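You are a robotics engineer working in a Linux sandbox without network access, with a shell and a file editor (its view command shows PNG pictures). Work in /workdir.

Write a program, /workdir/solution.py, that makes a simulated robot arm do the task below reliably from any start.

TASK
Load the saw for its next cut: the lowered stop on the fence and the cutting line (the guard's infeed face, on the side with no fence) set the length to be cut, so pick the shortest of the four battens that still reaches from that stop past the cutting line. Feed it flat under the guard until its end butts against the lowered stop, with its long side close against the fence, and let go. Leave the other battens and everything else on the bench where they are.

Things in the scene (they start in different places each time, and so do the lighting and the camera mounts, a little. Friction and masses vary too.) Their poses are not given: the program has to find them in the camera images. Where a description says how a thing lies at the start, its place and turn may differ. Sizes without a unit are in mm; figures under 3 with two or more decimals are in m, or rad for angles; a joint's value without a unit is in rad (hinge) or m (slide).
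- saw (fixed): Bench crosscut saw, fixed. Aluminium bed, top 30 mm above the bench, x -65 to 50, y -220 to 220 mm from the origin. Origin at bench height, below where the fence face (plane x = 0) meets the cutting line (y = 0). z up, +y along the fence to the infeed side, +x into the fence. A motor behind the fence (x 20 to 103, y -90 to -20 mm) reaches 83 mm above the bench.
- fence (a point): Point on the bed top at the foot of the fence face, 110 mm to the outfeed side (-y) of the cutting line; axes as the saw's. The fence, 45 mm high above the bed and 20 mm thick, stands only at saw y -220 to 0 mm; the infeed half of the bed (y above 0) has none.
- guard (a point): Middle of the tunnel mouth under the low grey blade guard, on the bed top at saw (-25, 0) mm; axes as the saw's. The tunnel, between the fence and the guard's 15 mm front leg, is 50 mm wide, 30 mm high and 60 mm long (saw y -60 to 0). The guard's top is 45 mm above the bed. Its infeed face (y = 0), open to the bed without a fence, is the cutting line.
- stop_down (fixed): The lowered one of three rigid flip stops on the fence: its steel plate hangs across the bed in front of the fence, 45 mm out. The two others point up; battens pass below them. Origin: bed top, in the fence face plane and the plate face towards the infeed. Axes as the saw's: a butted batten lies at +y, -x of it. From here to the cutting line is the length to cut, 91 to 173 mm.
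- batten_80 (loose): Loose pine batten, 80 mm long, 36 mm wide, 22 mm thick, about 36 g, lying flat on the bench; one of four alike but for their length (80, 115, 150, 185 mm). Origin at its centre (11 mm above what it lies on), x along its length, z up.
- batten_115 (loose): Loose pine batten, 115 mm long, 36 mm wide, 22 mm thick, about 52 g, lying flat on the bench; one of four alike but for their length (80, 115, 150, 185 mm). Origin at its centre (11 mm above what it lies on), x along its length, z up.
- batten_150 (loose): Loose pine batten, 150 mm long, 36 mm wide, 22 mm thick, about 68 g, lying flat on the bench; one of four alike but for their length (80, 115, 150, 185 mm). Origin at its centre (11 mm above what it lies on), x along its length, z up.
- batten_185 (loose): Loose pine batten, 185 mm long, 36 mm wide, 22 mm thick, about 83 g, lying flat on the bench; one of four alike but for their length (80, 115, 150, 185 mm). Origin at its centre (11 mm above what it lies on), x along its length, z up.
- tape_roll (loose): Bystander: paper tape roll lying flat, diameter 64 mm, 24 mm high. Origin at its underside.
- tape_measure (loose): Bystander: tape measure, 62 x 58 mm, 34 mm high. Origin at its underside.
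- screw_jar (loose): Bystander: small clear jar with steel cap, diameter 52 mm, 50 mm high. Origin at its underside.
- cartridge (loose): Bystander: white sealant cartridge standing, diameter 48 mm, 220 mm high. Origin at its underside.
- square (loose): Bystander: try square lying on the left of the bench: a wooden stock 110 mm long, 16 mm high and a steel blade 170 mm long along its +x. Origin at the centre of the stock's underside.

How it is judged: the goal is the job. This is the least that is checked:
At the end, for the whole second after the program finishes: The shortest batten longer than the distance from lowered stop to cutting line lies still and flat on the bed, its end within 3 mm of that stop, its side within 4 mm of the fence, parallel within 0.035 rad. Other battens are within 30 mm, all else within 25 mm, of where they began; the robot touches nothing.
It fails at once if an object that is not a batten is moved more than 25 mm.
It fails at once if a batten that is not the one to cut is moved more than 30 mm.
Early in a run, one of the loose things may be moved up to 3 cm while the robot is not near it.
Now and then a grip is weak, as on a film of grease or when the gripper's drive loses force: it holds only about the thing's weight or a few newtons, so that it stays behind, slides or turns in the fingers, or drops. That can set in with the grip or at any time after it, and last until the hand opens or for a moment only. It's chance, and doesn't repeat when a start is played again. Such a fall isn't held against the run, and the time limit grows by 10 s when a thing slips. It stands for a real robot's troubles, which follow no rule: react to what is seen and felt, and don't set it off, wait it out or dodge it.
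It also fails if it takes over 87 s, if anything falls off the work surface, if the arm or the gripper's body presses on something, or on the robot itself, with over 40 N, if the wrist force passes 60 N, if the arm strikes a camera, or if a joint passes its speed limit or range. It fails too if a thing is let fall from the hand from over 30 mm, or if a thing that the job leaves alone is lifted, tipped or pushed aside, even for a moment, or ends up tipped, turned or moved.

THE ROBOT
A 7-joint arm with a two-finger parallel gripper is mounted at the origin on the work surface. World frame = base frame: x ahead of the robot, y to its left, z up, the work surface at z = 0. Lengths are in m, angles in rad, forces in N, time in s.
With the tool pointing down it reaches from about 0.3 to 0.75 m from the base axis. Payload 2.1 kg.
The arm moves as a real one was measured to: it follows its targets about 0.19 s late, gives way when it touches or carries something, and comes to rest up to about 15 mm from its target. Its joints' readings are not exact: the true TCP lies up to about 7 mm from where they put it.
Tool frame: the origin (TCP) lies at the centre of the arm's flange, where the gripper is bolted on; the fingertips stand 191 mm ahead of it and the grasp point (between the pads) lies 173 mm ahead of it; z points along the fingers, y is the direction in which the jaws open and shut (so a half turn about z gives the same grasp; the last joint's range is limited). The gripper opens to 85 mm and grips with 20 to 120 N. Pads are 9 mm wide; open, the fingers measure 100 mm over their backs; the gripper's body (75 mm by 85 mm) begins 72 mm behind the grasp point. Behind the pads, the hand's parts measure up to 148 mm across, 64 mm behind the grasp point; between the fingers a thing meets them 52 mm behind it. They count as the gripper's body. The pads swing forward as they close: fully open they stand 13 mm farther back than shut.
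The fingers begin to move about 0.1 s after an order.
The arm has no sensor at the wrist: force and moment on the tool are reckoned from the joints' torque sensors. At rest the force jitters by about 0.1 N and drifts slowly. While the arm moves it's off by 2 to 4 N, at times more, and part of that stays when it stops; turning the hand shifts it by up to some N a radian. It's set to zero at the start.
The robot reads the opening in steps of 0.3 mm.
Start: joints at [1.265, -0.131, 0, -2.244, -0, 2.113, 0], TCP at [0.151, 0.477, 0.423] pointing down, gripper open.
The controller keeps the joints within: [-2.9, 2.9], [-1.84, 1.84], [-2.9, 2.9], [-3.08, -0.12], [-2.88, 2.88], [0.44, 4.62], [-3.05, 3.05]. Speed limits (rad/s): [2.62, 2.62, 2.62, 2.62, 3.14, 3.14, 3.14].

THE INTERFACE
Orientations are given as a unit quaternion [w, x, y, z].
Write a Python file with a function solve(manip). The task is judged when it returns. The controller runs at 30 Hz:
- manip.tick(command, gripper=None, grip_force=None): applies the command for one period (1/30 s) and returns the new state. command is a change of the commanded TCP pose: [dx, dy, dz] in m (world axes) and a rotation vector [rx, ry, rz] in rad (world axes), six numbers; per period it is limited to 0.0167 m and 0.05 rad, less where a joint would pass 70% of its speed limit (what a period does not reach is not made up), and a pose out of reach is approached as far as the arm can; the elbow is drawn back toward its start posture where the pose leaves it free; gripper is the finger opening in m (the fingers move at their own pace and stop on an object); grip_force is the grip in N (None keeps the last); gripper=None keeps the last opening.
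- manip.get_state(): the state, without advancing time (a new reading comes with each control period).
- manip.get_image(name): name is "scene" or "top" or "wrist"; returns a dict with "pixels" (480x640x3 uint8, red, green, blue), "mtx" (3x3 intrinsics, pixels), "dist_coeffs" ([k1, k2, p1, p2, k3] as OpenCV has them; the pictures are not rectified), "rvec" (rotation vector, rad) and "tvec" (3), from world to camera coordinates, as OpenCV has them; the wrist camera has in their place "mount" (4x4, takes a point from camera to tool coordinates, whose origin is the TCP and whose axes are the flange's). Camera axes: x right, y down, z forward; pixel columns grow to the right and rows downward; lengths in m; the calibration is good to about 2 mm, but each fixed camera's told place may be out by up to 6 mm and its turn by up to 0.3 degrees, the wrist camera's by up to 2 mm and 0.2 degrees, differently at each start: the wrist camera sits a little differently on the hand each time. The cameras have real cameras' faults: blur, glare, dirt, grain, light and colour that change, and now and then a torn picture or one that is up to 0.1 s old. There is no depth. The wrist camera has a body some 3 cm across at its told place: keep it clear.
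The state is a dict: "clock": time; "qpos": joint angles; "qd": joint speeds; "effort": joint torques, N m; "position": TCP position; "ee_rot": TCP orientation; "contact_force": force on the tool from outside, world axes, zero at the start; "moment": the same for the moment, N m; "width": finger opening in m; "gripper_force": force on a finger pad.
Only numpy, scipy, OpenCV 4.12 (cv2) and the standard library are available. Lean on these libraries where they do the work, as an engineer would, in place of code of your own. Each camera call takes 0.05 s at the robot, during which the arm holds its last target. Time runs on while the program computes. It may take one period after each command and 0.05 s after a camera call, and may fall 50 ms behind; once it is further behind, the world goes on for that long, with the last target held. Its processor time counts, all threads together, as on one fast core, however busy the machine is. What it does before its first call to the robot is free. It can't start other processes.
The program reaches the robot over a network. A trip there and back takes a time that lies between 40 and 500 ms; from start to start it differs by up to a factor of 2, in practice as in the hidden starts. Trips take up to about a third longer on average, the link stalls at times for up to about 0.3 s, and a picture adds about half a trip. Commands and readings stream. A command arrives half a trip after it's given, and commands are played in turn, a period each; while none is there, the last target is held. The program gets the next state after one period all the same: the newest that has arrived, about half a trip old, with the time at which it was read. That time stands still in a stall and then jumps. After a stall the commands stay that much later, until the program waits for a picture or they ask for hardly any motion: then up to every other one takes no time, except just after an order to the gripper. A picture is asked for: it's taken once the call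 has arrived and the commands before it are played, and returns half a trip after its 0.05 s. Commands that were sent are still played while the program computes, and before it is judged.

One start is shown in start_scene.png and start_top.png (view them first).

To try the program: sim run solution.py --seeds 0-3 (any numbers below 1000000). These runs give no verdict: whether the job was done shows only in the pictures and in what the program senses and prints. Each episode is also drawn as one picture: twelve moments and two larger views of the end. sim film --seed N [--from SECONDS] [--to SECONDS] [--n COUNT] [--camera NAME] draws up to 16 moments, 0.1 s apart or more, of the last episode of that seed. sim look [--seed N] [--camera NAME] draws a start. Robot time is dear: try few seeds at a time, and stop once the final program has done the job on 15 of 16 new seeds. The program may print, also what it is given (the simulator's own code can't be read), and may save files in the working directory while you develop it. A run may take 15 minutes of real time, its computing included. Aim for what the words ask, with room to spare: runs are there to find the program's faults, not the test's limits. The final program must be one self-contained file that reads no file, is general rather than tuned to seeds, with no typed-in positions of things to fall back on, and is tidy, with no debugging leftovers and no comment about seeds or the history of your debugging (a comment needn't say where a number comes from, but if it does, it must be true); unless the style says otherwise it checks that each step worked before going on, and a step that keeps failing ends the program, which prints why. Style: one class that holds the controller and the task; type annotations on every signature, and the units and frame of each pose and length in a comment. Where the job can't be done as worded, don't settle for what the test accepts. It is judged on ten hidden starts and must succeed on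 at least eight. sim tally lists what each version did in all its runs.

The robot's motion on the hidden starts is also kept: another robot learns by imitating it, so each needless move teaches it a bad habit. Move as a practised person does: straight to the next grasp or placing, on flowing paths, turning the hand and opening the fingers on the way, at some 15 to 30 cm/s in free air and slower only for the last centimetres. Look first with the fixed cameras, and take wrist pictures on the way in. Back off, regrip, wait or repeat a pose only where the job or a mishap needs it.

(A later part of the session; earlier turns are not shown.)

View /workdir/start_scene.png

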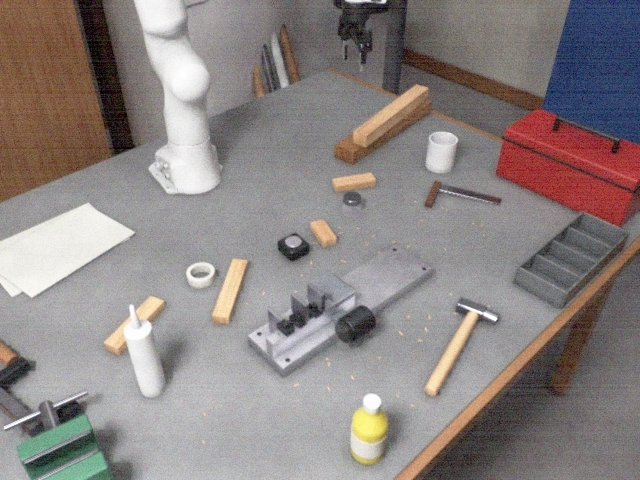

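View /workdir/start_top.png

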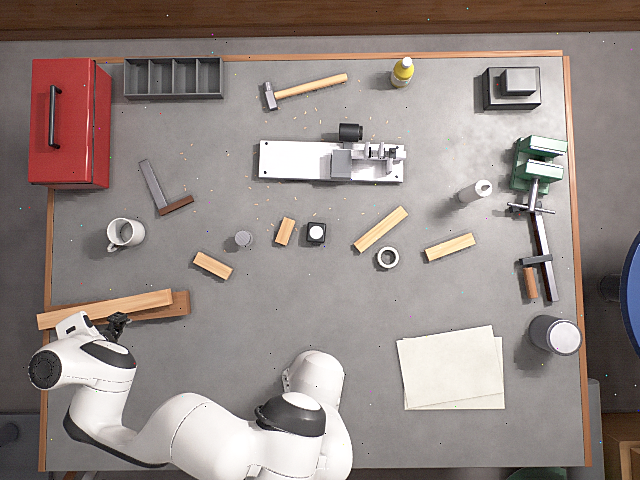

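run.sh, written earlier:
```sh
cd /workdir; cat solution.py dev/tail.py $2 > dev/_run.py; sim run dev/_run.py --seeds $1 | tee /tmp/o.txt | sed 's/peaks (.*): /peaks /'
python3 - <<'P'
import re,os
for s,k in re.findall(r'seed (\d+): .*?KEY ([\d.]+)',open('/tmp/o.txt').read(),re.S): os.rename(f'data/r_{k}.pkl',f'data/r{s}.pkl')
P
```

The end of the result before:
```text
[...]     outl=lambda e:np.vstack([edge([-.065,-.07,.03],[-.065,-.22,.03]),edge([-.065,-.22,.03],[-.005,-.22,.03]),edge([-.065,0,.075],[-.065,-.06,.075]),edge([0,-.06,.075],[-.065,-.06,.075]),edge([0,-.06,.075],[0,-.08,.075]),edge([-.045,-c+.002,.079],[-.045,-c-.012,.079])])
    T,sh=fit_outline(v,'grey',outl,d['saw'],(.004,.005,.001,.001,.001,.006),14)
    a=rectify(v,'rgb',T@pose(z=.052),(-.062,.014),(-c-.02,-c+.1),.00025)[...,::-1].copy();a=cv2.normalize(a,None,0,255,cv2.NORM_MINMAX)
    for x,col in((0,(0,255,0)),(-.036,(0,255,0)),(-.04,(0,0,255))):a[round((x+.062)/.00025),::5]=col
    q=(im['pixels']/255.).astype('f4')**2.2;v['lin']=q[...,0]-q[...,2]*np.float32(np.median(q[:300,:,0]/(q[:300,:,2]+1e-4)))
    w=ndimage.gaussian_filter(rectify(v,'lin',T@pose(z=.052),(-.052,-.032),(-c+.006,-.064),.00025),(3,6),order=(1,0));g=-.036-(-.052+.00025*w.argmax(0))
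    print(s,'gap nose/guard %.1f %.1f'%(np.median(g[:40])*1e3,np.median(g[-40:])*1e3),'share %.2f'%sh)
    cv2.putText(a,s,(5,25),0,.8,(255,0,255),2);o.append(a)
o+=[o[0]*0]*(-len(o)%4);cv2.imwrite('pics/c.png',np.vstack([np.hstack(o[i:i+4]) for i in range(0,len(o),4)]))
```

```bash
cd /workdir && cp solution.py dev/prev_final.py && PYTHONPATH=dev python3 - <<'P'
from ed import *
rep("corners = [(pose(z=0.012) @ self.target, FAST)","corners = [(pose(z=0.018) @ self.target, FAST)") if False else None
rep("""            corners = [(pose(z=0.012) @ self.target, FAST), *((pose(*row), FAST) for row in wide_of_base(rows))]
""","""            corners = [(pose(*row), FAST) for row in (0.65 * start + 0.35 * lifted, *wide_of_base(rows))]
""")
rep("""        corners = np.array([[-1, -1, 0], [1, -1, 0], [1, 1, 0], [-1, 1, 0]]) * (length / 2 + 0.008, WIDTH / 2 + 0.008, 0)
""","""        half = length / 2 + 0.008, WIDTH / 2 + 0.008, 0  # m, batten frame
        corners = np.array([[-1, -1, 0], [1, -1, 0], [1, 1, 0], [-1, 1, 0]]) * half
""")
rep("""            saw, share = fit_outline(view, "grey", saw_outline, self.saw @ pose(*side * np.array(stride)), spread, reach)
""","""            guess = self.saw @ pose(*side * np.array(stride))  # saw pose in world
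            saw, share = fit_outline(view, "grey", saw_outline, guess, spread, reach)
""")
rep("""                    room, side = self.room(middle @ pose(along), across + spare)""","""                    room, _ = self.room(middle @ pose(along), across + spare)""")
rep("""across + spare, room, side))
        _, along, opening, room, side = max(choices)""","""across + spare, room))
        _, along, opening, room = max(choices)""")
rep("""            self.drag(side * (min(room, 0) - 0.009))
""","""            self.drag(side * (min(room, 0) - 0.009))
            self.missed = []
""")
between("        # The gap is measured either side","        centre = overhang","""        # The gap is measured either side of the guard (m, saw y), and carried on to the stop.
        spans = np.array([[max(0.006 - self.cut, -0.11), GUARD_Y - 0.007],
                          [0.006, np.clip(overhang - 0.002, 0.008, 0.025)]])
        gaps = [find_gap(view, saw, ys) for ys in spans]  # m
        through = overhang - self.length < spans[0, 1] - 0.008  # whether its end shows beyond the guard
        slope, at_mouth = np.polyfit(spans.mean(axis=1), gaps, 1) if through else (0.0, gaps[1])
""")
rep("""        if gap > GAP_LIMIT or short > SHORT_LIMIT:
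            raise RuntimeError(f"the batten lies {1000 * gap:.0f} mm from the fence and {1000 * short:.0f} mm from the stop")
        print(f"Loaded the {1000 * self.length:.0f} mm batten for a cut of {1000 * self.cut:.0f} mm; "
              f"by camera {1000 * gap:.1f} mm from the fence, {1000 * short:.1f} mm from the stop.")
""","""        reading = f"by camera {1000 * gap:.1f} mm from the fence and {1000 * short:.1f} mm from the stop"
        if gap > GAP_LIMIT or short > SHORT_LIMIT:
            raise RuntimeError(f"the batten lies {reading}")
        print(f"Loaded the {1000 * self.length:.0f} mm batten for a cut of {1000 * self.cut:.0f} mm, {reading}.")
""")
rep("""        place = self.on_bed(LINE_UP_Y + 0.015, -0.005, lift) @ pose(pitch=pitch - np.clip(pitch, -0.4, 0.4), roll=roll - tip)
""","""        slant = pose(pitch=pitch - np.clip(pitch, -0.4, 0.4), roll=roll - tip)  # what the hand does not undo
        place = self.on_bed(LINE_UP_Y + 0.015, -0.005, lift) @ slant  # batten pose in world
""")
rep("fitted to free-air moves","estimated from free-air moves")
save()
P
awk 'length>120' solution.py; sed -n 254,292p solution.py; cat dev/tail.py; bash dev/run.sh 100-103
```

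```text
    def bolt_brightness(place: Array) -> float:
        pixels = project(view, transform(pose(*place[:2], 0, place[2]), BOLTS))
        return ndimage.map_coordinates(blobs, pixels.T[::-1], prefilter=False).sum()

    simplex = guess + np.vstack([np.zeros(3), np.diag([0.002, 0.002, 0.01])])
    x, y, yaw = minimize(bolt_brightness, guess, method="Nelder-Mead",
                         options={"initial_simplex": simplex}).x
    return pose(x, y, 0, yaw)


def find_cut(view: View, saw: Array) -> float:
    """The length to cut (m), from the lowered stop's place on the fence.

    From above, only the lowered stop shows its whole black hinge block; its plate shows in
    front of the fence, where the raised ones show behind it. `saw` is a pose in world.
    """
    step = 0.0005  # m
    cuts = np.arange(*CUT_RANGE, step)
    distances = 0.23 - step * np.arange(round(0.18 / step))  # m from the cutting line

    def profile(xs: Sequence[float], z: float, order: int) -> Array:
        strip = rectify(view, "grey", saw @ pose(z=z), xs, (-0.23, -0.05), step).mean(axis=0)
        return ndimage.gaussian_filter1d(strip, 2, order=order) * (8 if order else 1)

    def at(values: Array, offset: float) -> Array:
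        return np.interp(cuts + offset, distances[::-1], values[::-1])

    lightest = ndimage.maximum_filter1d(profile(BLOCK_X, BLOCK_Z, 0), 31)
    block = profile(BLOCK_X, BLOCK_Z, 1)
    plate = np.sqrt(abs(profile(PLATE_X, PLATE_Z, 1)))
    raised = ndimage.uniform_filter1d(np.sqrt(abs(profile(RAISED_X, RAISED_Z, 1))), 50)
    ends = np.sqrt(np.maximum(at(block, 0), 0)) + np.sqrt(np.maximum(-at(block, BLOCK_LENGTH), 0))
    score = (ends / 2 - at(lightest, BLOCK_LENGTH / 2) + at(plate, 0) + at(plate, PLATE_THICK)
             - at(raised, 0))
    return float(cuts[score.argmax()])


def wooden_shapes(view: View, z: float, known: dict[float, Array]) -> list[tuple[Array, float, float]]:
    """Wooden boxes whose centres are at world height z: (pose in world, length, width), m.

import pickle as _pk, traceback as _tb
class _M:
    def __init__(s,m): s.m=m;s.log=[];s.ims=[];s.notes=[]
    def get_state(s): return s.m.get_state()
    def get_image(s,n):
        i=s.m.get_image(n);s.ims.append((n,i,s.m.get_state()));return i
    def tick(s,c,gripper=None,grip_force=None):
        if 'HOOK' in globals(): gripper=HOOK(s,gripper)
        r=s.m.tick(c,gripper,grip_force);s.log.append((s.j.target,s.j.trim,r,c));return r
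def _f(T):
    c=twist_between(np.eye(4),T);return ' '.join('%6.1f'%v for v in c*1e3)
class _J(SawLoader):
    def note(s,name,view,T,share,ref):
        print('%5.1f %-8s'%(s.state['clock'],name),_f(relative(ref,T)),'sh %.2f'%share,np.round(s.state['contact_force'],1))
_fo=fit_outline
def solve(manip):
    global fit_outline
    cv2.setNumThreads(1)
    m=_M(manip);j=m.j=_J(m)
    def fit_outline(view,ch,outl,guess,*a):
        T,sh=_fo(view,ch,outl,guess,*a)
        if not any(f.name=='<genexpr>' for f in _tb.extract_stack()[-2:]) or np.allclose(guess,j.saw): j.note([f.name for f in _tb.extract_stack() if not f.name.startswith('fit_')][-1][:8]+' '+ch[0],view,T,sh,guess)
        m.notes.append((len(m.ims)-1,project(view,transform(T,outl(relative(T,view['camera'])[:3,3])[:,:3])),view['clear'].copy(),T,guess));return T,sh
    try: j.run()
    except (RuntimeError,LookupError) as e: print('GAVE UP',e)
    except Exception: print(_tb.format_exc())
    i=m.ims[0][1];key='%.5f'%abs(i['tvec'][0]+i['rvec'][1]);print('KEY',key,'cut %.4f'%j.cut,'delay',j.delay,'t %.1f'%j.state['clock'])
    if INSPECT:
        j.held=None;j.opening=.085
        with suppress(RuntimeError): j.move([(pose(z=.06)@j.target,.3),(j.on_bed(-j.cut+.069,.012,.125),.3)])
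        j.wrist_view()
    _pk.dump(dict(log=m.log,ims=m.ims,notes=m.notes,saw=j.saw,cut=j.cut,length=j.length,delay=j.delay),open(f'/workdir/data/r_{key}.pkl','wb'))
INSPECT=True
seed 100: ran (20.29 s, 0.17 s of it while the program computed)
  peaks {'wrist_N': 6.6, 'joint_speed': 0.41}
  printed:
      4.1 fit w       0.8    0.9    3.0   -0.0   -0.1   -8.6 sh 1.00 [0.4 3.3 1.2]
      8.8 line_up w    3.7   -0.1    0.4   -0.0  -21.8    0.2 sh 1.00 [ 0.3  0.7 -0.6]
      8.8 line_up g    1.4   -0.0    1.4    0.8   -0.0   -9.5 sh 1.00 [ 0.3  0.7 -0.6]
     17.0 inspect g    1.1    0.7    2.5   -0.0    0.0    1.9 sh 0.98 [1.  1.  1.5]
    Loaded the 150 mm batten for a cut of 135 mm, by camera 0.5 mm from the fence and -0.7 mm from the stop.
    KEY 2.22689 cut 0.1350 delay 13 t 17.0
seed 101: ran (21.51 s, 0.18 s of it while the program computed)
  peaks {'wrist_N': 7.05, 'joint_speed': 0.35}
  printed:
      5.2 fit w      -3.0   -0.1    0.5    0.0    0.2   -0.1 sh 1.00 [ 3.3 -1.1  0.6]
     10.7 line_up w   -2.5   -0.1    0.4    0.0    2.9   -0.5 sh 0.96 [-1.5 -0.1 -2. ]
     10.7 line_up g   -1.9    0.0   -0.8   -0.2   -0.0  -10.0 sh 1.00 [-1.5 -0.1 -2. ]
     18.3 inspect g    1.7    0.4   -0.3    0.1   -0.1    0.4 sh 0.87 [-1.9  0.6  0.6]
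    Loaded the 185 mm batten for a cut of 171 mm, by camera 1.5 mm from the fence and -2.7 mm from the stop.
    KEY 2.15994 cut 0.1710 delay 10 t 18.3
seed 102: ran (20.56 s, 0.18 s of it while the program computed)
  peaks {'wrist_N': 8.63, 'joint_speed': 0.39}
  printed:
      4.6 fit w      -2.2    1.4    0.2   -0.0    0.0    2.3 sh 0.99 [1.3 0.3 1. ]
      9.0 line_up w    1.0    0.2    0.1    0.0   -8.9    1.2 sh 1.00 [-0.8  0.9  0.5]
      9.0 line_up g   -1.3   -0.0   -3.3   -0.7    0.0  -10.8 sh 1.00 [-0.8  0.9  0.5]
     17.3 inspect g    2.0   -0.4   -2.5   -0.1   -0.0   -1.5 sh 0.92 [0.4 0.3 0.4]
    Loaded the 150 mm batten for a cut of 136 mm, by camera 2.4 mm from the fence and 0.3 mm from the stop.
    KEY 2.19912 cut 0.1360 delay 12 t 17.3
seed 103: ran (17.46 s, 0.23 s of it while the program computed)
  peaks {'wrist_N': 7.72, 'joint_speed': 0.33}
  printed:
      3.9 fit w      -2.3   -0.5    4.1    0.0   -0.2    4.0 sh 1.00 [1.1 0.6 0.6]
      7.8 line_up w    2.9    0.8   -0.1    0.0  -24.2    0.1 sh 1.00 [ 0.5  0.3 -1.9]
      7.8 line_up g   -1.5    0.0    2.1    0.9   -0.0   -6.0 sh 1.00 [ 0.5  0.3 -1.9]
     14.5 inspect g    2.4   -0.8    1.1    0.1    0.0    4.4 sh 0.85 [-0.3  0.2 -0.6]
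     14.5 inspect g    2.3    8.9    1.0    0.1    0.0    4.3 sh 0.93 [-0.3  0.2 -0.6]
    Loaded the 115 mm batten for a cut of 103 mm, by camera 2.5 mm from the fence and 0.8 mm from the stop.
    KEY 2.19538 cut 0.1025 delay 9 t 14.5
seed 100 drawn, picture: /workdir/pics/film_81_100.png
seed 101 drawn, picture: /workdir/pics/film_81_101.png
seed 102 drawn, picture: /workdir/pics/film_81_102.png
seed 103 drawn, picture: /workdir/pics/film_81_103.png
4 run
```

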